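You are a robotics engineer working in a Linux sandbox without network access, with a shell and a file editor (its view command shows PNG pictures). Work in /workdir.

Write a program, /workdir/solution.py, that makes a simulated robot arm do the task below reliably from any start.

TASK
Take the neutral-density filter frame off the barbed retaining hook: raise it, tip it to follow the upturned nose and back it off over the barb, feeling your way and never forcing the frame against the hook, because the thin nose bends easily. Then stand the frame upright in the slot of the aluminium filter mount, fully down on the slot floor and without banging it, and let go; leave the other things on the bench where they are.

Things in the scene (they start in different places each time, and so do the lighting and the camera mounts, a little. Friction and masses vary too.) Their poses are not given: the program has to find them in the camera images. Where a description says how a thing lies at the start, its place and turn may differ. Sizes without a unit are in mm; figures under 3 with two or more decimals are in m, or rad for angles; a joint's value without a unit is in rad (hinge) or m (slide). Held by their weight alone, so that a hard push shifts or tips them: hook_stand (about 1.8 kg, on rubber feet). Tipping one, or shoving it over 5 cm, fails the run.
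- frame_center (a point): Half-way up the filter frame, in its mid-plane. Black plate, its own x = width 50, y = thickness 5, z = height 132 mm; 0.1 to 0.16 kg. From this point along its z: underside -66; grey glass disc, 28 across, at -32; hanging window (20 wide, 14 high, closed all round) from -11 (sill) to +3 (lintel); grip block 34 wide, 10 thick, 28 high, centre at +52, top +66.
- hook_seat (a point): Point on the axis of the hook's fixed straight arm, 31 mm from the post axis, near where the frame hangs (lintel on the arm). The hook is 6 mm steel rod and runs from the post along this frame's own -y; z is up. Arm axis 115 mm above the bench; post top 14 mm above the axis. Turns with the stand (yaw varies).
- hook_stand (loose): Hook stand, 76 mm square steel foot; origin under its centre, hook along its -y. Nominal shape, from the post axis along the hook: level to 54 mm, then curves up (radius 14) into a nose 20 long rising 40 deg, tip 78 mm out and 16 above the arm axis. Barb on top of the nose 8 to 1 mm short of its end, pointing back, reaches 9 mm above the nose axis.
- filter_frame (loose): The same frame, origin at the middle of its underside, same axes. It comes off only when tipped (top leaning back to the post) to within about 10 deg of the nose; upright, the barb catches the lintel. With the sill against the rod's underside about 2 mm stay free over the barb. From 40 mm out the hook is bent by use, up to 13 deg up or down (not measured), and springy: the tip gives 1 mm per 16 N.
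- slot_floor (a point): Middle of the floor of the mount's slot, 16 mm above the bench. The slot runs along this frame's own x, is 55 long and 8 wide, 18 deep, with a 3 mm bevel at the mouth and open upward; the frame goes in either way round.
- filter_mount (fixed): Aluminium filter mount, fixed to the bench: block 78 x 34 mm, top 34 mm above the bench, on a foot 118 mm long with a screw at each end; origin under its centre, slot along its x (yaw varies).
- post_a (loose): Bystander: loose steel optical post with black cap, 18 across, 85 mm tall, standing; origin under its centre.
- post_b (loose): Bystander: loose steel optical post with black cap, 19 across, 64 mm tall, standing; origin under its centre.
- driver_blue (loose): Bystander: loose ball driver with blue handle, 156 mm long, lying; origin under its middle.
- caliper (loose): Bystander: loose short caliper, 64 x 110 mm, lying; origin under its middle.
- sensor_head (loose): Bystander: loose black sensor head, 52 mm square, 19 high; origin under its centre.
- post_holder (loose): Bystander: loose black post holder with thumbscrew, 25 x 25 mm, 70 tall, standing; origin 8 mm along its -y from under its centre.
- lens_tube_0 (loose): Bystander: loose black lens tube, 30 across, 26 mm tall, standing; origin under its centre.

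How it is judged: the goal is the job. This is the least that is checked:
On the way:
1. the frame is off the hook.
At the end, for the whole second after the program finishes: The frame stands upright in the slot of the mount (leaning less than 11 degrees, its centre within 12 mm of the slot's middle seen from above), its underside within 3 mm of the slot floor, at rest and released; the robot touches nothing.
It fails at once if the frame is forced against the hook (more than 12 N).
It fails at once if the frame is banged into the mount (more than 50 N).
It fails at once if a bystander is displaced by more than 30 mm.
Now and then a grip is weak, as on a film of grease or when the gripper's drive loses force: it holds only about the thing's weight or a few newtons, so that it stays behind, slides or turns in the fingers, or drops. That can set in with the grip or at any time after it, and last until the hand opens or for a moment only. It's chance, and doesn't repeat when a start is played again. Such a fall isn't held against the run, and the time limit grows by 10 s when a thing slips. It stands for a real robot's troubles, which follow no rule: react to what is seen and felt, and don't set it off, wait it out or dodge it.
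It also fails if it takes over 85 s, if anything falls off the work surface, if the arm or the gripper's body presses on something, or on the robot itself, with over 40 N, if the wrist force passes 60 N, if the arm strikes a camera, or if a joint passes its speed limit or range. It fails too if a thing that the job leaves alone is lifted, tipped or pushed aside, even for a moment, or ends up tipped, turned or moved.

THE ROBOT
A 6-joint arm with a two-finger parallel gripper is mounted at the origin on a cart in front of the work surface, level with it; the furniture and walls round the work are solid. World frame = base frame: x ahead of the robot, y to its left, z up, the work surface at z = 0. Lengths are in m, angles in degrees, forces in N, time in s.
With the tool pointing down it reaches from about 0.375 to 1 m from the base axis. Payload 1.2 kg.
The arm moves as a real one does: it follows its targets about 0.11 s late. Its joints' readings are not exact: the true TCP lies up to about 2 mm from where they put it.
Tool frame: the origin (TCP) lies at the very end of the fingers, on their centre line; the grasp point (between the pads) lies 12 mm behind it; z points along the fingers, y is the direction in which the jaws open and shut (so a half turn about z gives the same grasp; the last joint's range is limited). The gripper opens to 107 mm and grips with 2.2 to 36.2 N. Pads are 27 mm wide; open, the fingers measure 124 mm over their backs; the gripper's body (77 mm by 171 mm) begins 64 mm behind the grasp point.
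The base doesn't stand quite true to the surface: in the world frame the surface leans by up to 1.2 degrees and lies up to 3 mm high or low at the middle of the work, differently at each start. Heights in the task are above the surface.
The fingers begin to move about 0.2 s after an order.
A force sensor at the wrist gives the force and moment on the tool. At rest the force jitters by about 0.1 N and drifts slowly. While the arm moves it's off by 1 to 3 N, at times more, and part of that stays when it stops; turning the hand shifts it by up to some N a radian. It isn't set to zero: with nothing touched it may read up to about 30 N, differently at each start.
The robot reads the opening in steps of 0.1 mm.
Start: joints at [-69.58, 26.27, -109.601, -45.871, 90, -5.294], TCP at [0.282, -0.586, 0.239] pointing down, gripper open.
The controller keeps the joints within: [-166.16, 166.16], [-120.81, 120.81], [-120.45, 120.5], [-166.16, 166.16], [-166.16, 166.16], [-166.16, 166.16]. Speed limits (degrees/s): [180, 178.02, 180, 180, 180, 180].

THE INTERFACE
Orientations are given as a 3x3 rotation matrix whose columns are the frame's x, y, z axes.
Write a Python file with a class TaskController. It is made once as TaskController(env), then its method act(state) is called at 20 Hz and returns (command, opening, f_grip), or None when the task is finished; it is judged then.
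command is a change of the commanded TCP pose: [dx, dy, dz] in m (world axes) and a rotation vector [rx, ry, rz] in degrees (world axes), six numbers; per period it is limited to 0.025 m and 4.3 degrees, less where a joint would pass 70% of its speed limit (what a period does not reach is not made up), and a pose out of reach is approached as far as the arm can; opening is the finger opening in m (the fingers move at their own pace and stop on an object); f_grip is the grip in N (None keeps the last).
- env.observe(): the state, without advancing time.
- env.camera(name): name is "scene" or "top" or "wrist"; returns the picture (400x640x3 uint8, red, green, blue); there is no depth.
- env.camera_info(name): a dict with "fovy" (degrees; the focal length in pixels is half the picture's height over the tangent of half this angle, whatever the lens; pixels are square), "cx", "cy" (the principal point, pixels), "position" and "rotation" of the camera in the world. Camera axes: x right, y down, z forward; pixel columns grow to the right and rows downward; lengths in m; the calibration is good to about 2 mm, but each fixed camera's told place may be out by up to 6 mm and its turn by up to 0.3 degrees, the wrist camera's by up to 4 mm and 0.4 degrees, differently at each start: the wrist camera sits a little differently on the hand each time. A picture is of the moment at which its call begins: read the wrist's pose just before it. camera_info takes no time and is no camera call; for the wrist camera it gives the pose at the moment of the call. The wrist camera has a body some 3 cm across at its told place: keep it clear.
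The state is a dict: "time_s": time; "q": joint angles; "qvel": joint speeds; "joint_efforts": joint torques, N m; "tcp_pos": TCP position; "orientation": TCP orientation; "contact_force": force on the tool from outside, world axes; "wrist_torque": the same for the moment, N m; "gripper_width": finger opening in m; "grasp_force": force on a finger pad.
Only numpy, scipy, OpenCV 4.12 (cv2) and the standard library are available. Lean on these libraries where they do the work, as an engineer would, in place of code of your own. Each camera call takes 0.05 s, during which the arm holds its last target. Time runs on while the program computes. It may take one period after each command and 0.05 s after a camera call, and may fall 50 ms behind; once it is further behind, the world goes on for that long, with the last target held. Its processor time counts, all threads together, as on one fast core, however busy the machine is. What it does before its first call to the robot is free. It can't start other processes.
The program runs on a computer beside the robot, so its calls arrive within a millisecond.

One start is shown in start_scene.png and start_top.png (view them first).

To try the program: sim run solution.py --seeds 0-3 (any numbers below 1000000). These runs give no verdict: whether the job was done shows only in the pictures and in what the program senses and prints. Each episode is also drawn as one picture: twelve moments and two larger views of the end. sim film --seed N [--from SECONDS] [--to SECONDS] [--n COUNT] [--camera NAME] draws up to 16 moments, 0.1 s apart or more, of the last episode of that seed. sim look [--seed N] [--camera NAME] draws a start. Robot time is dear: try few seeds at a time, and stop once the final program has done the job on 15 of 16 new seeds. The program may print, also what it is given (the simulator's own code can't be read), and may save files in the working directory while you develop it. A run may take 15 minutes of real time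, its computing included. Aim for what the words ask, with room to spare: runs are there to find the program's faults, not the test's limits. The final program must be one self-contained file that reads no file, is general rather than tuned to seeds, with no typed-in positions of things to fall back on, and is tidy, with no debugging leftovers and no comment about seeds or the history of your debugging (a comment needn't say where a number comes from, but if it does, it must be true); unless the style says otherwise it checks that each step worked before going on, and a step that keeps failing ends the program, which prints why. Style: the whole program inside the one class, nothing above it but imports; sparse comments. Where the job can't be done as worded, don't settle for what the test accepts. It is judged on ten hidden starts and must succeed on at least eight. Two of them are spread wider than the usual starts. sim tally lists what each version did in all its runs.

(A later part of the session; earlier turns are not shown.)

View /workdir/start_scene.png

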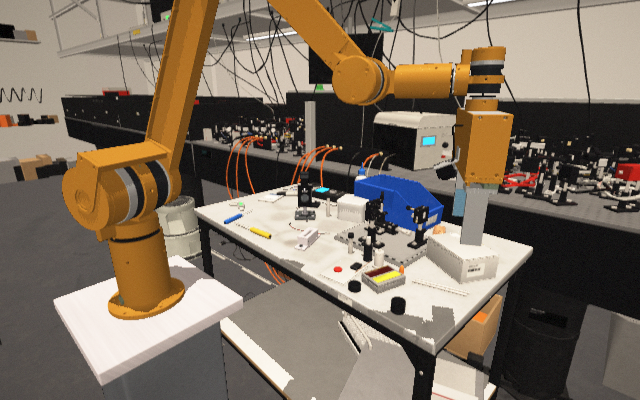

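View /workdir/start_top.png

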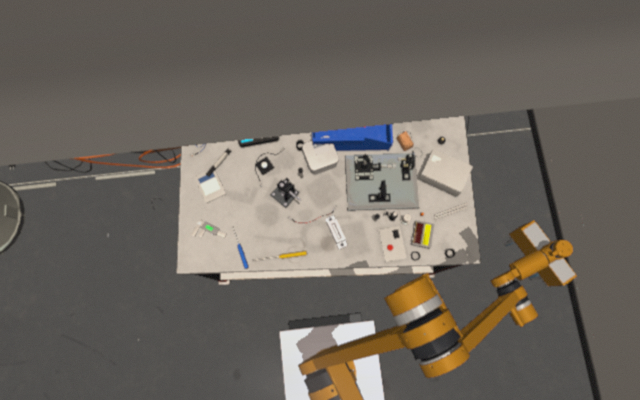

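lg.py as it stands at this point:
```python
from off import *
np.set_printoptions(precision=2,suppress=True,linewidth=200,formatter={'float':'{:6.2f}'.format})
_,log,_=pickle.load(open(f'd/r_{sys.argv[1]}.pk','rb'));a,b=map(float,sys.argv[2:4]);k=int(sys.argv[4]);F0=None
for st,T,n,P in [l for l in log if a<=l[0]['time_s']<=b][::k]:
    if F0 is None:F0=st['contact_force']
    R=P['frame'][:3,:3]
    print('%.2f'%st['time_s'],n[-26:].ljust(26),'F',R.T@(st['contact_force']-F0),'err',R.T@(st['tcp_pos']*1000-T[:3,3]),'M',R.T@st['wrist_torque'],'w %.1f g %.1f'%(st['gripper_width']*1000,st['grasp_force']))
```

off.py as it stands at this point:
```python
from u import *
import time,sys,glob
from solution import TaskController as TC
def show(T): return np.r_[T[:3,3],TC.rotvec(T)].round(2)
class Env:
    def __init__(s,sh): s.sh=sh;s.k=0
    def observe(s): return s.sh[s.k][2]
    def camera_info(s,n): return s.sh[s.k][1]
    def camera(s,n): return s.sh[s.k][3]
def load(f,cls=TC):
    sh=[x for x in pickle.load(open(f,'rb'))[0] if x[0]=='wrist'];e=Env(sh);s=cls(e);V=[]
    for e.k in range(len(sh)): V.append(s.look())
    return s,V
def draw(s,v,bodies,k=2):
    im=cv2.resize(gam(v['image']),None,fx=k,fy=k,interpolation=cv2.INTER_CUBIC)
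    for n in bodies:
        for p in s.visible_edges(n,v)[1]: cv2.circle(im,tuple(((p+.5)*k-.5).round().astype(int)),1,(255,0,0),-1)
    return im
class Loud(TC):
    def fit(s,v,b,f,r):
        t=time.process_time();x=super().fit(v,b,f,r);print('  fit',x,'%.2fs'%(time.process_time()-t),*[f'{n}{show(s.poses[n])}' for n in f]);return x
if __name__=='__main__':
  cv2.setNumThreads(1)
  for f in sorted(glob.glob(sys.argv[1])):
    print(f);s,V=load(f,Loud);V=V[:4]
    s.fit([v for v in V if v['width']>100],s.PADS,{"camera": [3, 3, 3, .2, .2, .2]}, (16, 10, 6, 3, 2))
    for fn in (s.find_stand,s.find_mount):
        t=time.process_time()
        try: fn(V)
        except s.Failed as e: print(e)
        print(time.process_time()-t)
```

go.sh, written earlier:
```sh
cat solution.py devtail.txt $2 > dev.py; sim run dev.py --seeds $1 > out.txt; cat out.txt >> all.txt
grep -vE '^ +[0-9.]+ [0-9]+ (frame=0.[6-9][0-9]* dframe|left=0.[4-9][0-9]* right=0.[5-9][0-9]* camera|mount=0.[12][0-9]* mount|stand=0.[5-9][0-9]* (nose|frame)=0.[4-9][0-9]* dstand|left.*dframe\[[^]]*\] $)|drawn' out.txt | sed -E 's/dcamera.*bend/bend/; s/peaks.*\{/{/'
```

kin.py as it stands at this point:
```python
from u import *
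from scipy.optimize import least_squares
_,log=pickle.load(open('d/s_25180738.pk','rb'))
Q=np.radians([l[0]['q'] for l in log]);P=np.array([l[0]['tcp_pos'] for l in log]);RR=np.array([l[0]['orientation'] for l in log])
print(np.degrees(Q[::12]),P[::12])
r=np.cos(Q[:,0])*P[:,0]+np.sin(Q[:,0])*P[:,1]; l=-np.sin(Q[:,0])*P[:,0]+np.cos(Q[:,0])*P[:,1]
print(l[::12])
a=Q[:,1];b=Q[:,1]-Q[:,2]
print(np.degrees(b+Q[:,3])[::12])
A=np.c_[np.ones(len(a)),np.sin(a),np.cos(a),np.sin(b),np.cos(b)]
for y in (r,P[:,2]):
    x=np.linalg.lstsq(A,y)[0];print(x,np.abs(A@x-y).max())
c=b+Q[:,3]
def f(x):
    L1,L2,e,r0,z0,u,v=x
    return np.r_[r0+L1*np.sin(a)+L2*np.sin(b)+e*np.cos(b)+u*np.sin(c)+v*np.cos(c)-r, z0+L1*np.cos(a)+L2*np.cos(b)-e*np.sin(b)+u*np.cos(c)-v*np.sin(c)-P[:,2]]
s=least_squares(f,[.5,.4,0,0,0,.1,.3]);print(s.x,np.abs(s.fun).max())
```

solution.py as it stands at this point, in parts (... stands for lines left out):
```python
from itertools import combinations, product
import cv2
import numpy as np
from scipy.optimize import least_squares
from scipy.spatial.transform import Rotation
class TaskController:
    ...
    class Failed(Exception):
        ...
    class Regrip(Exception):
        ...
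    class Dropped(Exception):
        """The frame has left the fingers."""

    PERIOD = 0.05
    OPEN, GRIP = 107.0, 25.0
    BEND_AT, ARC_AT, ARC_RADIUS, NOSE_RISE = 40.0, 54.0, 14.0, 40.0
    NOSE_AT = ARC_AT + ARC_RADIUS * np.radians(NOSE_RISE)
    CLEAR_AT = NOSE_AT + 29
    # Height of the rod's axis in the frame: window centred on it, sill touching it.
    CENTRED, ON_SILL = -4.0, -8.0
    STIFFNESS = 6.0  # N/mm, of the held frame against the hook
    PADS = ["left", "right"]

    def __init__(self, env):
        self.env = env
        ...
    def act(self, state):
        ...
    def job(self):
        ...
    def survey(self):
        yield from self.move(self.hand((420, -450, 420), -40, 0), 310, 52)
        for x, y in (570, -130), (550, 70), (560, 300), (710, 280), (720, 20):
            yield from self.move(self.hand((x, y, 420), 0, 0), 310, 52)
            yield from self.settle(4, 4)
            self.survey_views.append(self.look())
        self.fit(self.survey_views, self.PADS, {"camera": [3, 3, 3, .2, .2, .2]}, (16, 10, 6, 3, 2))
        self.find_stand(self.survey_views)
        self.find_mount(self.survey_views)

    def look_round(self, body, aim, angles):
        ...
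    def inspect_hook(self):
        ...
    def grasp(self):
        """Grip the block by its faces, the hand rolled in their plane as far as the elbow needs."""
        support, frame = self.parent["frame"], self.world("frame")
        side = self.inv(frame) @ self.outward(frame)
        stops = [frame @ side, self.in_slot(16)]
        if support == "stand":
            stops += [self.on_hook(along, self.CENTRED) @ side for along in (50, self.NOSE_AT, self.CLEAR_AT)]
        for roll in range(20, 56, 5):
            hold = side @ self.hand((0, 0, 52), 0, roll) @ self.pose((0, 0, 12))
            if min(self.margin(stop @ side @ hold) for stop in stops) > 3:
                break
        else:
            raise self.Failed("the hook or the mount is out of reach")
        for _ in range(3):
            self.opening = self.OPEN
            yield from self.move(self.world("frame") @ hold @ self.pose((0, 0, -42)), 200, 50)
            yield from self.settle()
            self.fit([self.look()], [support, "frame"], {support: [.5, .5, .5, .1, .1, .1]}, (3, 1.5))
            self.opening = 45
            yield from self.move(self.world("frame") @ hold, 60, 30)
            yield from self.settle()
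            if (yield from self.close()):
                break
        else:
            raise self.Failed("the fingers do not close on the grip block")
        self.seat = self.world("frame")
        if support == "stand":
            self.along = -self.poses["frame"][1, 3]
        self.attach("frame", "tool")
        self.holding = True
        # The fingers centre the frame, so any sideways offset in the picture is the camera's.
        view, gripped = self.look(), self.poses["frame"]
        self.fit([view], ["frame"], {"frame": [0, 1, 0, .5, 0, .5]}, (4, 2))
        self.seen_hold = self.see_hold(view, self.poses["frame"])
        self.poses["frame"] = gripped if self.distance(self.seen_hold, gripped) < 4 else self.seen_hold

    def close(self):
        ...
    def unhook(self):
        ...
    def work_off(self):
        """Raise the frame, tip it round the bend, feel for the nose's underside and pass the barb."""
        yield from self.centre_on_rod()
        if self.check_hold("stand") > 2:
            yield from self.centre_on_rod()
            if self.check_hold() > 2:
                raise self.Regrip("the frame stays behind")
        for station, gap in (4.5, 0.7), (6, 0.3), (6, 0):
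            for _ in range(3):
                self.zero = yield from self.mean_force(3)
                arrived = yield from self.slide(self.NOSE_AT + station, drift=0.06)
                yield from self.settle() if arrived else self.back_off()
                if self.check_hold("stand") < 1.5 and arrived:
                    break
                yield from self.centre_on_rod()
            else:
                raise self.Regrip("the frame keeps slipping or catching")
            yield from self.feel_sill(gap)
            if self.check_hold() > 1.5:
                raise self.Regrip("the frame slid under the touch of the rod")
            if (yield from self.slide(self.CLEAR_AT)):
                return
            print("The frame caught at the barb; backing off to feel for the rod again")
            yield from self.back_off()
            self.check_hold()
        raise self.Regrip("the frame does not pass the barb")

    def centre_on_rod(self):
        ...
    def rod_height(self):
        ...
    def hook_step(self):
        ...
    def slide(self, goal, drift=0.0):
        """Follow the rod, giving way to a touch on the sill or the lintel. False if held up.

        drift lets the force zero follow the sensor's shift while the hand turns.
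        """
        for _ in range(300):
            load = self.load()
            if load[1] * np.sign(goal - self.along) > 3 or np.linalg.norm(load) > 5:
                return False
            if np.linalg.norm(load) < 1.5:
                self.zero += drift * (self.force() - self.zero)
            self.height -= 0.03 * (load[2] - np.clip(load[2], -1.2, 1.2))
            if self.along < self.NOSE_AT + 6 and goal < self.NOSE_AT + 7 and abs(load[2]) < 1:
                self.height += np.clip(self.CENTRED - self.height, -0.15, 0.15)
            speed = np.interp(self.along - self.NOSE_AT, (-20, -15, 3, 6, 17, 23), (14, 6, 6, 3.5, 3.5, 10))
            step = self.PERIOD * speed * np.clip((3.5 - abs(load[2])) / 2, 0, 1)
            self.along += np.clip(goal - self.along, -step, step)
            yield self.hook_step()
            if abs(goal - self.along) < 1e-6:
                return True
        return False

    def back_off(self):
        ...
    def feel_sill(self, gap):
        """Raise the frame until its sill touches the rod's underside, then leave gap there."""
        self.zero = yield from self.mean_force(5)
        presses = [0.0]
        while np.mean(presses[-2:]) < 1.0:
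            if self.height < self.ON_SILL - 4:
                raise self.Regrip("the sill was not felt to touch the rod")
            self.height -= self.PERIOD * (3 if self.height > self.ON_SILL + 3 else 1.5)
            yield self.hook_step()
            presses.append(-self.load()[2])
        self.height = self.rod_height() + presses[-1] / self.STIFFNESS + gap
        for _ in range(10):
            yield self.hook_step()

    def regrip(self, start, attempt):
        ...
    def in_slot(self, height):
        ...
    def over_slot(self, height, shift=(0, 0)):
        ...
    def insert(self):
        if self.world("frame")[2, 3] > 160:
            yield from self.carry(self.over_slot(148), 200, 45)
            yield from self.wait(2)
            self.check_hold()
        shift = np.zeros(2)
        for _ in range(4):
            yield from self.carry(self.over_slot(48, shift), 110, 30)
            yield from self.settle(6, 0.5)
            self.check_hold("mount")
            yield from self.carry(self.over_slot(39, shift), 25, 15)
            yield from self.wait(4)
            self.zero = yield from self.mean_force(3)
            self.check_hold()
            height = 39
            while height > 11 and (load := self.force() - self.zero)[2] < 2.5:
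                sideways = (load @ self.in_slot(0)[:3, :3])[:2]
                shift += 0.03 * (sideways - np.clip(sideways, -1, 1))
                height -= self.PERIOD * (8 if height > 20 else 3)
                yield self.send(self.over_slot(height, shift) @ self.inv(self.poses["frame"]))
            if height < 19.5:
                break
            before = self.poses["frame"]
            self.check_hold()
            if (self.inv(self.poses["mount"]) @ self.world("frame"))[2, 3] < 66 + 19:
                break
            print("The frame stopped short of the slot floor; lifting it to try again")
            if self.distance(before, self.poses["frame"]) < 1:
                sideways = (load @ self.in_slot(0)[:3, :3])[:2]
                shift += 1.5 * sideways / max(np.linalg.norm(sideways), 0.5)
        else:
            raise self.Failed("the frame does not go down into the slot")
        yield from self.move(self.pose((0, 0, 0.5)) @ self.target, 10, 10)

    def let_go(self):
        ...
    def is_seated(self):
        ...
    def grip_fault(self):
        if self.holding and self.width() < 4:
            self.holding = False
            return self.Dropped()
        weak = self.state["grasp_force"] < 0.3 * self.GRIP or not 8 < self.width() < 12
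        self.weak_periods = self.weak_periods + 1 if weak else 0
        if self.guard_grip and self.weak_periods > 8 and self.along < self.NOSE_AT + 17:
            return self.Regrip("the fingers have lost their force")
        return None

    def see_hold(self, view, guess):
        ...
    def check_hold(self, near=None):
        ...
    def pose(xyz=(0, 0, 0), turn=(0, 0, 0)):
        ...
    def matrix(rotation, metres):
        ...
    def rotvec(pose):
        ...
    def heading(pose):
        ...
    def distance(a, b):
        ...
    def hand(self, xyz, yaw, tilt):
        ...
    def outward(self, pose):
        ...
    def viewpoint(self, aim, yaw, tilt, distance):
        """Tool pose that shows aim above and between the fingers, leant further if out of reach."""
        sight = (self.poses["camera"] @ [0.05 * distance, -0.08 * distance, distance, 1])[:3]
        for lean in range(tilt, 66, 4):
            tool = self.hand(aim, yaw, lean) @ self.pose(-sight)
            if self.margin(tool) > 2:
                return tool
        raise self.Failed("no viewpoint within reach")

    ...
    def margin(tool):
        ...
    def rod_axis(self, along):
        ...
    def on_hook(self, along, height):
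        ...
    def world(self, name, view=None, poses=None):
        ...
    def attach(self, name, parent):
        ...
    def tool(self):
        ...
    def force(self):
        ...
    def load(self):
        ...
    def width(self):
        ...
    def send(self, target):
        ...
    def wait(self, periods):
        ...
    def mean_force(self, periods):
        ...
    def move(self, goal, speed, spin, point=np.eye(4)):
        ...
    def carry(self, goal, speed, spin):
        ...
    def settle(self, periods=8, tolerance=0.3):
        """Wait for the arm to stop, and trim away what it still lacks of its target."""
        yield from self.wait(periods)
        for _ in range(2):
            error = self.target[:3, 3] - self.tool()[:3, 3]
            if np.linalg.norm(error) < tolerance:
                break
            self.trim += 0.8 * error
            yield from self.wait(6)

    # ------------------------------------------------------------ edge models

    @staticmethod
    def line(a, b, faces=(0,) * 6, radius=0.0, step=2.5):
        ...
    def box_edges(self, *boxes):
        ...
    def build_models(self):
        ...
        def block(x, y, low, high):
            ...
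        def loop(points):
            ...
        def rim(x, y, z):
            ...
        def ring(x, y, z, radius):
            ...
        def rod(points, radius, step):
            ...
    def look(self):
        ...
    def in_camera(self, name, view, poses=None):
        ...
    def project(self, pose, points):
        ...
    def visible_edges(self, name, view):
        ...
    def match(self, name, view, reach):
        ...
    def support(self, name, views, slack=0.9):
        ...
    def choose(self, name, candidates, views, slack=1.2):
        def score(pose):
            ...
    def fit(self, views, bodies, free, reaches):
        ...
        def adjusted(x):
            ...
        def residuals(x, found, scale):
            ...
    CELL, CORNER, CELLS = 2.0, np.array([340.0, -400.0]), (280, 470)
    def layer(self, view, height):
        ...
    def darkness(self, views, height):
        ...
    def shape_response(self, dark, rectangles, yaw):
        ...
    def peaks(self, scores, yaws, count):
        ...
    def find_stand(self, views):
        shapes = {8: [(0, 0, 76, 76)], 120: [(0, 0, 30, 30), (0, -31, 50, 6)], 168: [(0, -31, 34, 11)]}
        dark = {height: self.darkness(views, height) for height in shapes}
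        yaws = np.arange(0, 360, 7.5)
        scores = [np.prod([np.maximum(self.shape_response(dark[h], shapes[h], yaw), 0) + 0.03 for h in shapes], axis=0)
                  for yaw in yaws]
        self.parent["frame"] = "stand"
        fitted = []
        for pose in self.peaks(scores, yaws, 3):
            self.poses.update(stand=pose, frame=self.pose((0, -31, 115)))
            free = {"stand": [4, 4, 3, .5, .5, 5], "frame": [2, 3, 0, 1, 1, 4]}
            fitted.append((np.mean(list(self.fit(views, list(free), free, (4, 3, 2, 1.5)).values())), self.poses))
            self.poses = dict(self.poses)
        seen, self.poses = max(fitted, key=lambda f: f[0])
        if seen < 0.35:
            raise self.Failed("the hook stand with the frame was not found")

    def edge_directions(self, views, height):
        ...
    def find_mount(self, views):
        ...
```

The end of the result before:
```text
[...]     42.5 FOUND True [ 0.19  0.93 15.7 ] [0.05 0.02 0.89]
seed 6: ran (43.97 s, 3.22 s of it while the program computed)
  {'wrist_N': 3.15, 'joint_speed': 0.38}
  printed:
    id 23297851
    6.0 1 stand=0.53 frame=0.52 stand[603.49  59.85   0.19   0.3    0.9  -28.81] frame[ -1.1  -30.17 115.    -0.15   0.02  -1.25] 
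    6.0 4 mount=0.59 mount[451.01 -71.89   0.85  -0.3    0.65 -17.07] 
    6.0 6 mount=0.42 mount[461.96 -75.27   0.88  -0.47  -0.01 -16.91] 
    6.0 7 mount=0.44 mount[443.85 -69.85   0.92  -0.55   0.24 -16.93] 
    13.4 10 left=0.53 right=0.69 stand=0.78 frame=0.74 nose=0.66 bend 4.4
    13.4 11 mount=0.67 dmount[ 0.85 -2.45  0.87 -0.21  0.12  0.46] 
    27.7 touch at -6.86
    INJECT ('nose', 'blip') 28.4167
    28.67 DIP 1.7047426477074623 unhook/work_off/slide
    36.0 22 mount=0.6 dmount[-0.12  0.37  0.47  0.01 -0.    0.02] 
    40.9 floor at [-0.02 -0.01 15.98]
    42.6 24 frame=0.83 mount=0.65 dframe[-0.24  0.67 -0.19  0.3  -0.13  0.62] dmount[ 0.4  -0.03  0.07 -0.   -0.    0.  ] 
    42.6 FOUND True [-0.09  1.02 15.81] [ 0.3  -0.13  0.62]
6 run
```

```bash
cd /workdir; python3 lg.py 24639141 17.0 18.9 1; python3 lg.py 19572134 36.0 38.5 1; grep -A45 "seed 4: ran" out.txt | grep -E " (1[6-9]|20)\.[0-9] "
```

```text
17.00 grasp/close/wait           F [  0.00   0.00   0.00] err [  0.18   0.08   0.27] M [ -0.03  -0.25   0.03] w 45.0 g 0.0
17.05 grasp/close/wait           F [  0.36  -0.06   0.12] err [  0.19   0.09   0.28] M [ -0.02  -0.25   0.02] w 45.0 g 0.0
17.10 grasp/close/wait           F [  0.05  -0.17  -0.16] err [  0.20   0.09   0.29] M [ -0.02  -0.25   0.02] w 45.0 g 0.0
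17.15 grasp/close/wait           F [  0.19  -0.10  -0.04] err [  0.20   0.09   0.29] M [ -0.02  -0.25   0.02] w 40.5 g 0.0
17.20 grasp/close/wait           F [ -0.05  -0.08  -0.05] err [  0.21   0.10   0.30] M [ -0.03  -0.26   0.01] w 32.0 g 0.0
17.25 grasp/close/wait           F [  0.27  -0.14   0.04] err [  0.22   0.10   0.31] M [ -0.03  -0.25   0.02] w 22.3 g 0.0
17.30 grasp/close/wait           F [  0.18  -0.02  -0.05] err [  0.22   0.10   0.31] M [ -0.02  -0.26   0.02] w 12.1 g 0.0
17.35 grasp/close/wait           F [  0.14  -0.08   0.08] err [  0.20   0.15   0.32] M [ -0.01  -0.24   0.02] w 9.8 g 25.0
17.40 grasp/close/wait           F [  0.14   0.13   0.03] err [  0.19   0.16   0.32] M [ -0.01  -0.26   0.01] w 9.8 g 25.0
17.45 grasp/close/wait           F [  0.12   0.18  -0.18] err [  0.20   0.15   0.32] M [  0.00  -0.25   0.01] w 9.8 g 25.0
17.50 f/centre_on_rod/carry/move F [  0.20   0.07  -0.20] err [  0.19   0.17   0.24] M [ -0.01  -0.26   0.01] w 9.8 g 25.0
17.60 f/centre_on_rod/carry/move F [  0.35  -0.29  -0.12] err [  0.20   0.15   0.04] M [ -0.04  -0.26   0.03] w 10.0 g 9.6
17.65 f/centre_on_rod/carry/move F [  0.25  -0.02  -0.33] err [  0.18   0.16  -0.28] M [ -0.03  -0.28   0.03] w 10.0 g 9.4
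17.70 f/centre_on_rod/carry/move F [  0.29   0.36  -0.92] err [  0.18   0.11  -0.63] M [  0.02  -0.34  -0.01] w 10.0 g 9.4
17.75 f/centre_on_rod/carry/move F [  0.42  -0.05  -0.89] err [  0.15  -0.01  -0.97] M [ -0.00  -0.34   0.01] w 10.0 g 9.4
17.80 f/centre_on_rod/carry/move F [  0.16   0.07  -0.78] err [  0.13  -0.06  -1.21] M [  0.01  -0.34   0.01] w 10.0 g 9.4
17.85 f/centre_on_rod/carry/move F [  0.03   0.04  -0.82] err [  0.16  -0.05  -1.32] M [ -0.01  -0.33   0.00] w 10.0 g 9.4
17.90 f/centre_on_rod/carry/move F [ -0.12   0.28  -1.29] err [  0.20  -0.05  -1.34] M [ -0.03  -0.33   0.02] w 10.0 g 9.4
17.95 f/centre_on_rod/carry/move F [  0.31  -0.02  -0.93] err [  0.22  -0.03  -1.27] M [ -0.05  -0.33   0.03] w 10.0 g 9.4
18.00 f/centre_on_rod/carry/move F [  0.19   0.15  -1.62] err [  0.20   0.00  -1.15] M [ -0.01  -0.37   0.03] w 10.0 g 25.0
18.05 f/centre_on_rod/carry/move F [  0.23  -0.23  -1.11] err [  0.20   0.03  -0.97] M [ -0.02  -0.37   0.02] w 10.0 g 25.0
18.10 f/centre_on_rod/carry/move F [  0.27  -0.33  -1.35] err [  0.21   0.06  -0.70] M [ -0.03  -0.39   0.01] w 10.0 g 25.0
18.15 f/centre_on_rod/carry/move F [  0.42   0.02  -1.21] err [  0.22   0.08  -0.35] M [ -0.02  -0.38   0.00] w 10.0 g 25.0
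18.20 ork_off/centre_on_rod/wait F [  0.44  -0.25  -1.53] err [  0.23   0.10  -0.01] M [ -0.02  -0.39   0.03] w 10.0 g 25.0
18.25 ork_off/centre_on_rod/wait F [  0.22  -0.28  -1.66] err [  0.24   0.11   0.21] M [ -0.02  -0.39   0.01] w 10.0 g 25.0
18.30 ork_off/centre_on_rod/wait F [  0.09  -0.48  -1.78] err [  0.24   0.11   0.30] M [ -0.02  -0.39   0.01] w 10.0 g 25.0
18.35 ork_off/centre_on_rod/wait F [  0.38  -0.27  -1.69] err [  0.23   0.09   0.32] M [ -0.02  -0.39   0.01] w 10.0 g 25.0
18.40 ork_off/centre_on_rod/wait F [  0.26  -0.24  -1.52] err [  0.22   0.06   0.32] M [ -0.02  -0.39   0.02] w 10.0 g 25.0
18.45 f/centre_on_rod/carry/move F [  0.04  -0.18  -1.54] err [  0.21   0.06   0.19] M [ -0.03  -0.39   0.02] w 10.0 g 25.0
18.55 f/centre_on_rod/carry/move F [  0.42  -0.23  -1.56] err [  0.23   0.04  -0.14] M [ -0.01  -0.38   0.01] w 10.0 g 25.0
18.60 f/centre_on_rod/carry/move F [  0.26  -0.16  -1.71] err [  0.25   0.01  -0.59] M [ -0.02  -0.38   0.02] w 10.0 g 25.0
18.65 f/centre_on_rod/carry/move F [  0.25  -0.35  -1.54] err [  0.29  -0.02  -0.94] M [ -0.02  -0.39   0.02] w 10.0 g 25.0
18.70 f/centre_on_rod/carry/move F [ -0.11  -0.22  -1.55] err [  0.45   0.03  -1.04] M [ -0.01  -0.39   0.02] w 10.0 g 25.0
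18.75 f/centre_on_rod/carry/move F [  0.21  -0.19  -1.40] err [  0.63   0.11  -0.88] M [ -0.01  -0.38   0.01] w 10.0 g 25.0
18.80 f/centre_on_rod/carry/move F [  0.19  -0.22  -1.59] err [  0.59   0.12  -0.51] M [ -0.01  -0.36   0.01] w 10.0 g 25.0
18.85 ork_off/centre_on_rod/wait F [  0.11  -0.07  -1.65] err [  0.49   0.13  -0.03] M [ -0.01  -0.37   0.00] w 10.0 g 25.0
18.90 ork_off/centre_on_rod/wait F [ -0.10  -0.48  -1.25] err [  0.42   0.14   0.34] M [ -0.01  -0.37   0.01] w 10.0 g 25.0
36.02 unhook/regrip/regrip/wait  F [  0.00   0.00   0.00] err [ -0.16   0.05   0.03] M [  0.01  -0.53  -0.00] w 10.0 g 2.2
36.07 unhook/regrip/regrip/wait  F [  0.08   0.06   0.02] err [ -0.17  -0.02  -0.10] M [  0.02  -0.54  -0.00] w 10.0 g 2.2
36.12 k/regrip/regrip/mean_force F [ -0.09   0.18  -0.08] err [ -0.14  -0.03  -0.13] M [  0.01  -0.54  -0.00] w 10.0 g 2.2
36.17 k/regrip/regrip/mean_force F [ -0.16   0.04  -0.09] err [ -0.13  -0.02  -0.14] M [  0.01  -0.55   0.00] w 10.0 g 2.2
36.22 unhook/regrip/regrip       F [ -0.08   0.04  -0.18] err [ -0.12  -0.00  -0.15] M [  0.02  -0.55   0.00] w 10.0 g 2.2
36.27 unhook/regrip/regrip       F [  0.19   0.04  -0.11] err [ -0.14  -0.01  -0.01] M [  0.02  -0.55   0.00] w 10.0 g 2.2
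36.32 unhook/regrip/regrip       F [  0.00   0.01  -0.12] err [ -0.14  -0.00   0.14] M [  0.02  -0.54   0.00] w 10.0 g 2.2
36.37 unhook/regrip/regrip       F [ -0.09   0.07  -0.04] err [ -0.13   0.00   0.27] M [  0.02  -0.54   0.00] w 10.0 g 2.2
36.42 unhook/regrip/regrip       F [ -0.06   0.03  -0.04] err [ -0.12   0.00   0.36] M [  0.02  -0.55  -0.00] w 10.0 g 2.2
36.47 unhook/regrip/regrip       F [ -0.06  -0.35   0.02] err [ -0.12   0.01   0.40] M [  0.00  -0.54   0.00] w 10.0 g 2.2
36.52 unhook/regrip/regrip       F [ -0.13   0.01   0.03] err [ -0.13  -0.00   0.39] M [  0.02  -0.53   0.01] w 10.0 g 2.2
36.57 unhook/regrip/regrip       F [ -0.15   0.07   0.19] err [ -0.15  -0.00   0.35] M [  0.00  -0.54  -0.00] w 10.0 g 2.2
36.62 unhook/regrip/regrip       F [ -0.43  -0.06  -0.01] err [ -0.16  -0.00   0.33] M [  0.02  -0.55   0.00] w 10.0 g 2.2
36.67 unhook/regrip/regrip       F [ -0.15  -0.04   0.10] err [ -0.17  -0.01   0.31] M [  0.02  -0.54   0.00] w 10.0 g 2.2
36.72 unhook/regrip/regrip       F [ -0.04   0.07   0.06] err [ -0.16  -0.01   0.30] M [  0.02  -0.55  -0.00] w 10.0 g 2.2
36.77 unhook/regrip/regrip       F [  0.09   0.07   0.20] err [ -0.17  -0.01   0.30] M [  0.01  -0.53  -0.01] w 10.0 g 2.2
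36.82 unhook/regrip/regrip/wait  F [ -0.13  -0.06   1.26] err [ -0.14  -0.00   0.21] M [  0.00  -0.39   0.01] w 10.0 g 2.2
36.87 unhook/regrip/regrip/wait  F [ -0.52  -0.15   1.64] err [ -0.10  -0.01   0.16] M [ -0.01  -0.29   0.00] w 9.8 g 25.0
36.92 k/regrip/regrip/close/wait F [ -0.63  -0.16   1.85] err [ -0.09  -0.02   0.14] M [ -0.02  -0.25   0.01] w 9.8 g 25.0
36.97 k/regrip/regrip/close/wait F [ -0.38  -0.18   2.11] err [ -0.09  -0.02   0.13] M [ -0.00  -0.22   0.01] w 9.8 g 25.0
37.02 k/regrip/regrip/close/wait F [ -0.55  -0.08   2.20] err [ -0.09  -0.01   0.13] M [ -0.02  -0.20   0.02] w 9.8 g 25.0
37.07 k/regrip/regrip/close/wait F [ -0.06  -0.28   1.39] err [  0.03   0.01   0.09] M [  0.01  -0.41  -0.01] w 14.4 g 0.0
37.12 k/regrip/regrip/close/wait F [  0.20   0.02   1.16] err [  0.03   0.01   0.02] M [  0.02  -0.39  -0.01] w 19.3 g 0.0
37.17 k/regrip/regrip/close/wait F [  0.12   0.04   1.29] err [  0.02   0.01  -0.04] M [  0.02  -0.41   0.00] w 16.5 g 0.0
37.22 k/regrip/regrip/close/wait F [  0.22  -0.39   1.43] err [ -0.02   0.01  -0.09] M [  0.02  -0.41   0.02] w 9.8 g 25.0
37.27 k/regrip/regrip/close/wait F [  0.18   0.26   1.62] err [ -0.02   0.04  -0.10] M [  0.07  -0.38  -0.03] w 9.8 g 25.0
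37.32 k/regrip/regrip/close/wait F [  0.16   0.54   1.74] err [ -0.02   0.04  -0.10] M [  0.06  -0.39  -0.03] w 9.8 g 25.0
37.37 f/centre_on_rod/carry/move F [  0.12   0.26   1.67] err [ -0.03   0.03  -0.16] M [  0.07  -0.40  -0.03] w 9.8 g 25.0
37.47 f/centre_on_rod/carry/move F [  0.32  -0.07   1.79] err [ -0.06  -0.00  -0.35] M [  0.00  -0.38   0.02] w 10.0 g 7.9
37.52 f/centre_on_rod/carry/move F [  0.29  -0.05   1.79] err [ -0.11  -0.02  -0.64] M [  0.02  -0.39   0.01] w 10.0 g 7.6
37.57 f/centre_on_rod/carry/move F [  0.06   0.08   1.77] err [ -0.15  -0.08  -0.99] M [  0.06  -0.37  -0.02] w 10.0 g 7.6
37.62 f/centre_on_rod/carry/move F [  0.42   0.42   1.68] err [ -0.22  -0.19  -1.41] M [  0.11  -0.40  -0.06] w 10.0 g 7.6
37.67 f/centre_on_rod/carry/move F [  0.39  -0.00   1.27] err [ -0.43  -0.48  -1.85] M [  0.08  -0.44  -0.03] w 10.0 g 7.6
37.72 f/centre_on_rod/carry/move F [  0.02  -0.23   0.70] err [ -0.60  -0.73  -2.20] M [  0.04  -0.48  -0.01] w 10.0 g 7.6
37.77 f/centre_on_rod/carry/move F [  0.04  -0.02   0.51] err [ -0.68  -0.79  -2.47] M [  0.02  -0.48   0.00] w 10.0 g 7.6
37.82 f/centre_on_rod/carry/move F [ -0.00  -0.15   0.73] err [ -0.66  -0.78  -2.65] M [ -0.02  -0.48   0.01] w 10.0 g 7.6
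37.87 f/centre_on_rod/carry/move F [ -0.14  -0.09   0.49] err [ -0.64  -0.70  -2.74] M [ -0.01  -0.48   0.02] w 10.0 g 7.6
37.92 f/centre_on_rod/carry/move F [  0.09   0.08   0.26] err [ -0.60  -0.59  -2.63] M [ -0.01  -0.47   0.02] w 10.0 g 7.6
37.97 f/centre_on_rod/carry/move F [  0.04   0.09  -0.11] err [ -0.55  -0.45  -2.36] M [  0.02  -0.56  -0.01] w 9.8 g 25.0
38.02 f/centre_on_rod/carry/move F [  0.26  -0.21   0.17] err [ -0.51  -0.32  -2.03] M [  0.02  -0.55   0.01] w 9.8 g 25.0
38.07 f/centre_on_rod/carry/move F [  0.45  -0.05   0.06] err [ -0.45  -0.21  -1.62] M [  0.02  -0.55   0.00] w 9.8 g 25.0
38.12 f/centre_on_rod/carry/move F [ -0.06   0.18  -0.51] err [ -0.35  -0.12  -1.15] M [  0.02  -0.53  -0.00] w 9.8 g 25.0
38.17 ork_off/centre_on_rod/wait F [  0.01  -0.22  -0.31] err [ -0.28  -0.06  -0.75] M [  0.02  -0.53   0.01] w 9.8 g 25.0
38.22 ork_off/centre_on_rod/wait F [  0.20  -0.25  -0.04] err [ -0.23  -0.02  -0.47] M [  0.01  -0.54   0.01] w 9.8 g 25.0
38.27 ork_off/centre_on_rod/wait F [  0.01  -0.41  -0.17] err [ -0.21  -0.01  -0.33] M [  0.02  -0.55  -0.01] w 9.8 g 25.0
38.32 ork_off/centre_on_rod/wait F [  0.00  -0.22   0.05] err [ -0.21  -0.02  -0.26] M [  0.01  -0.55   0.01] w 9.8 g 25.0
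38.37 ork_off/centre_on_rod/wait F [  0.07  -0.34  -0.16] err [ -0.21  -0.04  -0.25] M [  0.01  -0.55  -0.01] w 9.8 g 25.0
38.42 f/centre_on_rod/carry/move F [  0.14  -0.01  -0.10] err [ -0.18   0.01  -0.39] M [  0.02  -0.54   0.01] w 9.8 g 25.0
    17.5 13 frame=0.85 dframe[-0.    0.49 -0.    0.19  0.    0.41] 
    17.5 14 frame=0.86 dframe[-0.48 -0.07 -0.11  0.03 -0.21 -0.02] 
    18.4 15 frame=0.86 dframe[-0.32  0.02 -2.02  0.1   0.56  0.03] 
    18.4 16 stand=0.76 nose=0.6 dstand[ 0.13 -0.02  0.36 -0.01 -0.02 -0.04] 
    19.1 17 frame=0.86 dframe[-0.2  -0.03 -0.17  0.03 -0.15  0.  ]
```

```bash
cd /workdir; python3 - <<'E'
s=open('solution.py').read()
def rep(a,b):
    global s
    assert s.count(a)==1,(a,s.count(a)); s=s.replace(a,b)
rep('''        if self.check_hold("stand") > 2:
            yield from self.centre_on_rod()
            if self.check_hold() > 2:
                raise self.Regrip("the frame stays behind")
''','''        slip = self.check_hold("stand")
        if 1.5 < slip < 3.3:
            yield from self.centre_on_rod()
            slip = self.check_hold()
        if slip > 1.5:
            raise self.Regrip("the frame stays behind")
''')
rep('''                if self.check_hold("stand") < 1.5 and arrived:
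                    break
                yield from self.centre_on_rod()
''','''                slip = self.check_hold("stand")
                if arrived and slip < 1.5:
                    break
                if self.along < self.NOSE_AT + 8:
                    yield from self.centre_on_rod()
''')
rep('''        self.zero = yield from self.mean_force(5)
        presses''','''        if abs(self.height - self.CENTRED) > 1:
            yield from self.centre_on_rod()
        self.zero = yield from self.mean_force(5)
        presses''')
rep('''            if np.linalg.norm(load) < 1.5:
''','''            if self.weak_periods and self.along < min(goal, self.TIP_AT):
                return False
            if np.linalg.norm(load) < 1.5:
''')
rep('''    CLEAR_AT = NOSE_AT + 29
''','''    TIP_AT, CLEAR_AT = NOSE_AT + 20, NOSE_AT + 29
''')
rep("self.along < self.NOSE_AT + 17:","self.along < self.TIP_AT:")
rep('< 0.3 * self.GRIP or','< 0.6 * self.GRIP or')
rep("self.weak_periods > 8","self.weak_periods > 12")
rep('"The frame caught at the barb; backing off to feel for the rod again"','"Stopped at the barb; backing off to feel for the rod again"'.replace("Stopped","Held up"))
rep('''            self.poses = dict(self.poses)
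''','''            if fitted[-1][0] > 0.48:
                break
            self.poses = dict(self.poses)
''')
open('solution.py','w').write(s)
E
cat > reach.py <<'E'
from off import *
s,_=load('d/s_25180738.pk')
def joints(t):
    x,y,z=t[:3,3]-217.8*t[:3,2];b=np.arctan2(y,x)-np.arcsin(60/np.hypot(x,y))
    return np.degrees(np.arccos(t[:2,2]@[-np.sin(b),np.cos(b)]))
for S in ((460,100),(460,300),(500,200),(520,340),(600,60),(660,100),(700,300),(740,100)):
  row=[]
  for h in (-70,-50,-30,0,30,45,60,75):
    s.poses.update(stand=s.pose((*S,0),(0,0,h)),nose=s.pose((0,-40,115),(-13,0,0)))
    fr=s.on_hook(31,0);side=s.inv(fr)@s.outward(fr)
    st=[fr]+[s.on_hook(a,-4) for a in (50,s.NOSE_AT,s.CLEAR_AT)];st.append(s.pose((0,0,100))@st[-1])
    r=next((r for r in range(20,71,5) if min(s.margin(p@side@s.hand((0,0,52),0,r)@s.pose((0,0,12))) for p in st)>3),-1)
    q5=[joints(p@side@s.hand((0,0,52),0,r)@s.pose((0,0,12))) for p in st]
    try:
        vs=[s.viewpoint((s.poses['stand']@[0,-40,125,1])[:3],s.heading(s.outward(s.poses['stand']))+a,b,c) for a,b,c in((-30, 40, 280), (0, 52, 260), (25, 35, 280), (0, 22, 270))];v='ok%d'%min(v[2,3] for v in vs)
    except s.Failed: v='NOVIEW'
    row.append('%3d q5 %3d-%3d %s'%(r,min(q5),max(q5),v))
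  print(S,' | '.join(row))
for M in ((410,-50),(430,-50),(450,-50),(500,-150),(600,0)):
  row=[]
  for h in (-60,-45,-30,0,30,45,60):
    s.poses['mount']=s.pose((*M,0),(0,0,h))
    r=next((r for r in range(20,71,5) if min(s.margin(s.in_slot(z)@s.hand((0,0,52),0,r)@s.pose((0,0,12))) for z in (16,148))>3),-1)
    try:
        vs=[s.viewpoint((s.poses['mount']@[0,0,100,1])[:3],s.heading(s.outward(s.poses['mount']))+a,b,c) for a,b,c in[(-25, 30, 300), (0, 22, 290)]];v='ok%d'%min(v[2,3] for v in vs)
    except s.Failed: v='NOVIEW'
    row.append((r,v))
  print(M,row)
E
python3 reach.py
```

```text
(460, 100)  -1 q5  90-100 NOVIEW |  65 q5  56- 68 NOVIEW |  50 q5  72- 91 ok204 |  40 q5  89-117 ok204 |  40 q5 104-136 ok204 |  50 q5 114-141 ok204 |  60 q5 126-147 ok204 |  70 q5 138-153 ok196
(460, 300)  65 q5 134-144 NOVIEW |  70 q5  37- 47 NOVIEW |  40 q5  63- 82 ok201 |  25 q5  81-112 ok204 |  20 q5  91-133 ok204 |  25 q5  97-139 ok204 |  35 q5 106-143 ok204 |  45 q5 117-149 ok204
(500, 200)  -1 q5  89- 92 NOVIEW |  55 q5  51- 66 NOVIEW |  35 q5  70- 93 ok204 |  25 q5  85-120 ok204 |  25 q5  96-137 ok204 |  35 q5 105-141 ok204 |  45 q5 115-147 ok204 |  55 q5 127-153 ok204
(520, 340)  30 q5 108-118 NOVIEW |  40 q5  54- 67 NOVIEW |  20 q5  74- 96 ok204 |  20 q5  82-116 ok204 |  20 q5  91-134 ok204 |  20 q5  96-141 ok204 |  20 q5 100-145 ok204 |  30 q5 109-148 ok204
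(600, 60)  35 q5  60- 76 NOVIEW |  20 q5  76-101 ok204 |  20 q5  81-114 ok204 |  20 q5  90-132 ok204 |  20 q5  99-144 ok204 |  35 q5 111-148 ok204 |  45 q5 123-153 ok204 |  60 q5 139-161 ok204
(660, 100)  20 q5  71- 85 NOVIEW |  20 q5  75- 99 ok204 |  20 q5  80-112 ok204 |  20 q5  89-131 ok204 |  20 q5  98-144 ok204 |  20 q5 102-145 ok204 |  20 q5 105-140 ok204 |  30 q5 116-141 ok204
(700, 300)  20 q5 107-109 ok204 |  20 q5  72- 88 ok204 |  20 q5  76-102 ok204 |  20 q5  84-122 NOVIEW |  20 q5  94-139 NOVIEW |  20 q5  98-144 NOVIEW |  20 q5 102-145 NOVIEW |  20 q5 105-140 ok204
(740, 100)  20 q5  71- 85 ok204 |  20 q5  75- 99 ok204 |  20 q5  80-113 ok204 |  20 q5  89-132 NOVIEW |  20 q5  98-144 NOVIEW |  20 q5 102-144 ok204 |  20 q5 106-139 ok204 |  20 q5 108-130 ok204
(410, -50) [(70, 'ok179'), (60, 'ok206'), (55, 'ok215'), (50, 'ok218'), (60, 'ok215'), (70, 'ok206'), (-1, 'ok189')]
(430, -50) [(65, 'ok186'), (55, 'ok212'), (50, 'ok218'), (50, 'ok221'), (55, 'ok218'), (65, 'ok211'), (-1, 'ok195')]
(450, -50) [(60, 'ok193'), (50, 'ok217'), (45, 'ok221'), (45, 'ok221'), (50, 'ok218'), (60, 'ok215'), (-1, 'ok206')]
(500, -150) [(35, 'ok224'), (30, 'ok224'), (30, 'ok224'), (30, 'ok224'), (40, 'ok224'), (50, 'ok224'), (70, 'ok215')]
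(600, 0) [(20, 'ok224'), (20, 'ok224'), (20, 'ok224'), (20, 'ok224'), (20, 'ok224'), (20, 'ok224'), (20, 'ok224')]
```

```bash
cd /workdir; python3 - <<'E'
s=open('solution.py').read()
def rep(a,b):
    global s
    assert s.count(a)==1,(a,s.count(a)); s=s.replace(a,b)
rep('''between the fingers, leant further if out of reach."""''','''between the fingers, from the nearest angle within reach."""''')
rep('''        for lean in range(tilt, 66, 4):
            tool = self.hand(aim, yaw, lean) @ self.pose(-sight)
            if self.margin(tool) > 2:
                return tool
''','''        angles = product(range(-40, 41, 10), range(tilt % 4 + 4, 61, 4))
        for turn, lean in sorted(angles, key=lambda a: abs(a[0]) + abs(a[1] - tilt)):
            tool = self.hand(aim, yaw + turn, lean) @ self.pose(-sight)
            if self.margin(tool) > 2:
                return tool
''')
rep("for roll in range(20, 56, 5):","for roll in np.arange(20, 66, 2.5):")
rep("for stop in stops) > 3:","for stop in stops) > 2:")
rep('''        yield from self.wait(periods)
        for _ in range(2):
''','''        yield from self.wait(periods)
        goal, tool = self.target, self.tool()
        if np.linalg.norm((goal - tool)[:3, 3]) > 6 or np.linalg.norm(self.rotvec(goal @ self.inv(tool))) > 1.2:
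            # Motion refused by the controller is not made up, so start again from where the arm is.
            yield from self.wait(6)
            self.target = self.tool()
            self.sent = self.pose(self.trim) @ self.target
            yield from self.move(goal, 100, 30)
            yield from self.wait(8)
        for _ in range(2):
''')
rep('''            if np.linalg.norm(error) < tolerance:
                break
''','''            if np.linalg.norm(error) < tolerance:
                break
            if np.linalg.norm(error) > 8:
                raise self.Failed("the arm does not reach its target")
''')
rep('''200, 45)
            yield from self.wait(2)''','''200, 45)
            yield from self.settle(4, 4)''')
open('solution.py','w').write(s)
E
cat > inj.txt <<'E'

_D=TaskController
class TaskController(_D):
    def act(s,st):
        plan={'25180738':('start','loose',999),'20640906':('bend','loose',2),'19572134':('barb','loose',2),'24639141':('transit','loose',2),'20296747':('over','loose',8),'23297851':('nose','dip',3)}.get(s.id)
        when,kind,n=plan; ph=s.__dict__.setdefault('ph',0); k=s.stack()
        go={'start':s.holding,'bend':(s.along or 0)>56,'nose':(s.along or 0)>s.NOSE_AT+7,'barb':(s.along or 0)>s.NOSE_AT+14,'transit':k.startswith('insert') and s.world('frame')[2,2]>0.95,'over':k.startswith('insert') and s.world('frame')[2,3]<99}[when]
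        if ph==0 and go: s.ph=1;s.n=0;s.t0=st['time_s'];print('INJECT',plan,s.t0)
        if s.ph==1: s.t1=st['time_s']
        if s.ph>=1 and kind=='loose' and st['time_s']<s.t1+0.3 and s.opening==0 and st['gripper_width']>0.009: st=dict(st,grasp_force=25.,gripper_width=0.01)
        r=super().act(st)
        if r is None or s.ph!=1: return r
        s.n+=1
        if s.n>n or r[1]>0.012: s.ph=2; return r
        return r[0],0.0105,r[2]
E
sh go.sh 1-6 inj.txt
```

```text
seed 1: ran (26.88 s, 3.08 s of it while the program computed)
  {'wrist_N': 1.9, 'joint_speed': 0.38}
  printed:
    id 25180738
    6.0 1 stand=0.58 frame=0.53 stand[505.46 203.4   -1.76   0.45   0.35  41.36] frame[  1.28 -31.03 115.     0.08  -0.38  -0.95] 
    6.0 2 mount=0.49 mount[559.29 -17.9   -2.98  -0.39   0.71   1.42] 
    12.8 8 left=0.48 right=0.76 stand=0.66 frame=0.72 nose=0.71 bend 0.7
    12.8 9 mount=0.49 dmount[-0.46 -0.68  2.09  0.43  0.17  0.01] 
    INJECT ('start', 'loose', 999) 17.2417
    The frame has moved 8.1 mm in the fingers
    Gripping again: the frame stays behind
    18.1 regrip from 31.44624428841306 0.014167191689736569
    The frame has moved 4.0 mm in the fingers
    20.44 DIP 0.0 unhook/regrip/regrip/wait
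    20.69 DIP 0.0 unhook/regrip/regrip/close/wait
    The frame has left the fingers
    22.6 16 frame=0.09 mount=0.53 dframe[-0.17 -0.3   0.12  1.32 -1.09  0.1 ] dmount[ 0.12 -0.25  0.28 -0.   -0.   -0.  ] 
    25.4 17 frame=0.04 mount=0.38 dframe[-0.07  0.46  0.11  0.41 -0.05 -2.36] dmount[ 0.12 -0.17 -0.78 -0.   -0.   -0.  ] 
    Stopped: the frame is not in the slot; it has fallen
seed 2: ran (43.63 s, 3.08 s of it while the program computed)
  {'wrist_N': 3.78, 'joint_speed': 0.34}
  printed:
    id 20640906
    6.0 1 stand=0.59 frame=0.6 stand[546.9  241.76   0.96   0.55  -0.52   5.35] frame[ -0.51 -30.23 115.     0.31  -0.35  -2.68] 
    6.0 2 mount=0.46 mount[561.11 -54.19  -3.57   0.6   -0.04   7.12] 
    12.9 8 left=0.52 right=0.75 stand=0.73 frame=0.77 nose=0.67 bend -6.4
    12.9 9 mount=0.53 dmount[-1.28 -0.82  1.58  0.05  0.09  0.34] 
    INJECT ('bend', 'loose', 2) 20.1333
    The frame has moved 5.1 mm in the fingers
    26.8 touch at -6.56
    35.3 22 mount=0.64 dmount[-0.06 -0.2   0.29  0.03  0.    0.03] 
    40.5 floor at [ 0.42 -0.29 15.21]
    42.3 24 frame=0.87 mount=0.63 dframe[ 0.22  0.22 -0.24 -0.27 -0.21  0.63] dmount[ 0.04 -0.17  0.02  0.   -0.   -0.  ] 
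    42.3 FOUND True [ 0.46 -0.09 15.76] [-0.27 -0.21  0.63]
seed 3: ran (44.74 s, 3.19 s of it while the program computed)
  {'wrist_N': 3.77, 'joint_speed': 0.41}
  printed:
    id 19572134
    6.0 1 stand=0.54 frame=0.56 stand[656.37  93.14  -1.5    0.64  -0.49 -11.93] frame[ -1.97 -30.8  115.     0.05  -0.71  -1.84] 
    6.0 2 mount=0.52 mount[495.8  -27.25  -6.8    0.01  -0.7    6.6 ] 
    13.0 8 left=0.5 right=0.72 stand=0.71 frame=0.74 nose=0.65 bend 5.5
    13.0 9 mount=0.55 dmount[-0.75 -1.29  1.67  0.   -0.37  0.71] 
    19.54 DIP 18.74824494123459 unhook/work_off/slide
    The frame has moved 2.8 mm in the fingers
    28.3 touch at -6.47
    INJECT ('barb', 'loose', 2) 31.0417
    36.8 22 mount=0.3 dmount[-0.23 -0.12  0.37 -0.    0.    0.06] 
    41.6 floor at [ 0.18 -0.09 16.17]
    43.3 24 frame=0.85 mount=0.5 dframe[-0.44  1.19 -0.15 -0.29 -0.23  0.65] dmount[ 0.39 -0.1  -0.01  0.    0.    0.  ] 
    43.3 FOUND True [-0.17  0.85 15.85] [-0.29 -0.23  0.65]
seed 4: ran (53.5 s, 2.95 s of it while the program computed)
  {'wrist_N': 3.66, 'joint_speed': 0.46}
  printed:
    id 24639141
    6.0 1 stand=0.62 frame=0.58 stand[501.37 167.63   0.03  -0.01   0.11 -15.3 ] frame[  0.66 -30.48 115.     0.34   0.32  -2.45] 
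    6.0 2 mount=0.54 mount[577.26 -39.52  -0.48  -0.54   0.01   7.43] 
    12.7 8 left=0.51 right=0.69 stand=0.75 frame=0.71 nose=0.6 bend 9.0
    12.7 9 mount=0.63 dmount[-0.89 -0.63  1.1  -0.18  0.43  0.26] 
    26.9 touch at -7.38
    INJECT ('transit', 'loose', 2) 33.6833
    34.03 DIP 0.0 insert/insert/settle/wait
    The frame has left the fingers
    35.8 18 frame=0.76 mount=0.63 dframe[ 0.53  1.12 -0.26 -0.05  0.42 -0.37] dmount[ 0.04 -0.35 -0.12  0.   -0.   -0.  ] 
    38.0 19 frame=0.47 mount=0.62 dframe[ 0.49 -1.54 -0.72  0.9  -0.79 -0.28] dmount[ 0.07  0.54  0.56  0.   -0.   -0.  ] 
    38.0 FOUND False [ 1.41 -0.38 30.22] [10.9  -0.77 -0.35]
    The frame is in the slot but not seated; taking it again
    38.8 20 mount=0.6 frame=0.42 dmount[-0.15  0.03  0.31 -0.08  0.02 -0.08] 
    40.8 21 frame=0.5 dframe[ 0.   -0.05  0.   -0.16 -0.    0.37] 
    The frame has moved 1.4 mm in the fingers
    42.9 25 mount=0.59 dmount[ 0.29 -0.15  0.22 -0.    0.01 -0.05] 
    48.2 floor at [ 0.6  -0.21 15.26]
    50.0 27 frame=0.52 mount=0.56 dframe[ 2.2  -0.46 -0.31  0.48 -0.55  0.49] dmount[-0.08 -0.19 -0.09  0.    0.    0.  ] 
    52.0 28 frame=0.8 mount=0.6 dframe[ 1.35 -0.6  -0.24  0.46 -0.11  0.27] dmount[-0.02  0.23 -0.21  0.    0.    0.  ] 
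    52.0 FOUND True [ 1.48 -0.07 15.76] [ 0.46 -0.11  0.27]
seed 5: ran (47.01 s, 3.11 s of it while the program computed)
  {'wrist_N': 10.24, 'joint_speed': 0.43}
  printed:
    id 20296747
    6.0 1 stand=0.61 frame=0.63 stand[531.98 286.38   2.46   0.84  -0.14 -19.01] frame[  0.2  -31.83 115.     0.37  -0.24  -2.93] 
    6.0 2 mount=0.55 mount[536.38   8.02  -3.18   0.91  -0.06   7.36] 
    13.0 8 left=0.52 right=0.63 stand=0.77 frame=0.76 nose=0.75 bend -11.7
    13.0 9 mount=0.66 dmount[-0.82 -1.54  1.46 -0.26 -0.33  0.35] 
    27.3 touch at -7.37
    35.7 20 mount=0.66 dmount[-0.56  0.89  0.48  0.02  0.    0.1 ] 
    INJECT ('over', 'loose', 8) 37.2917
    The frame stopped short of the slot floor; lifting it to try again
    38.6 23 frame=0.58 dframe[ 1.57  0.08 -1.82  0.25 -0.48  0.02] 
    The frame has moved 13.8 mm in the fingers
    38.6 25 mount=0.69 dmount[-0.02  0.07  0.45  0.03  0.01  0.03] 
    43.9 floor at [-1.22 -0.23 14.69]
    45.7 27 frame=0.88 mount=0.68 dframe[-0.02  0.65 -0.26  0.16 -0.08  1.1 ] dmount[ 0.26 -0.16  0.07 -0.   -0.   -0.  ] 
    45.7 FOUND True [ 0.07  0.84 15.74] [ 0.16 -0.08  1.1 ]
seed 6: ran (49.87 s, 3.17 s of it while the program computed)
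  {'wrist_N': 3.56, 'joint_speed': 0.38}
  printed:
    id 23297851
    6.0 1 stand=0.53 frame=0.52 stand[603.49  59.85   0.19   0.3    0.9  -28.81] frame[ -1.1  -30.17 115.    -0.15   0.02  -1.25] 
    6.0 2 mount=0.59 mount[451.01 -71.89   0.85  -0.3    0.65 -17.07] 
    6.0 4 mount=0.42 mount[461.96 -75.27   0.88  -0.47  -0.01 -16.91] 
    6.0 5 mount=0.44 mount[443.85 -69.85   0.92  -0.55   0.24 -16.93] 
    13.3 8 left=0.53 right=0.68 stand=0.78 frame=0.74 nose=0.66 bend 4.4
    13.3 9 mount=0.67 dmount[ 0.86 -2.45  0.91 -0.2   0.14  0.47] 
    27.6 touch at -6.99
    INJECT ('nose', 'dip', 3) 28.3167
    28.57 DIP 1.60406906157732 unhook/work_off/slide
    Held up at the barb; backing off to feel for the rod again
    33.9 touch at -7.32
    41.9 24 mount=0.6 dmount[0.08 0.37 0.48 0.01 0.01 0.03] 
    46.7 floor at [ 0.05 -0.07 16.28]
    48.5 26 frame=0.83 mount=0.66 dframe[-0.36  0.9  -0.16  0.28 -0.23  0.7 ] dmount[ 0.24 -0.04  0.01 -0.    0.   -0.  ] 
    48.5 FOUND True [-0.09  1.22 15.85] [ 0.28 -0.23  0.7 ]
6 run
```

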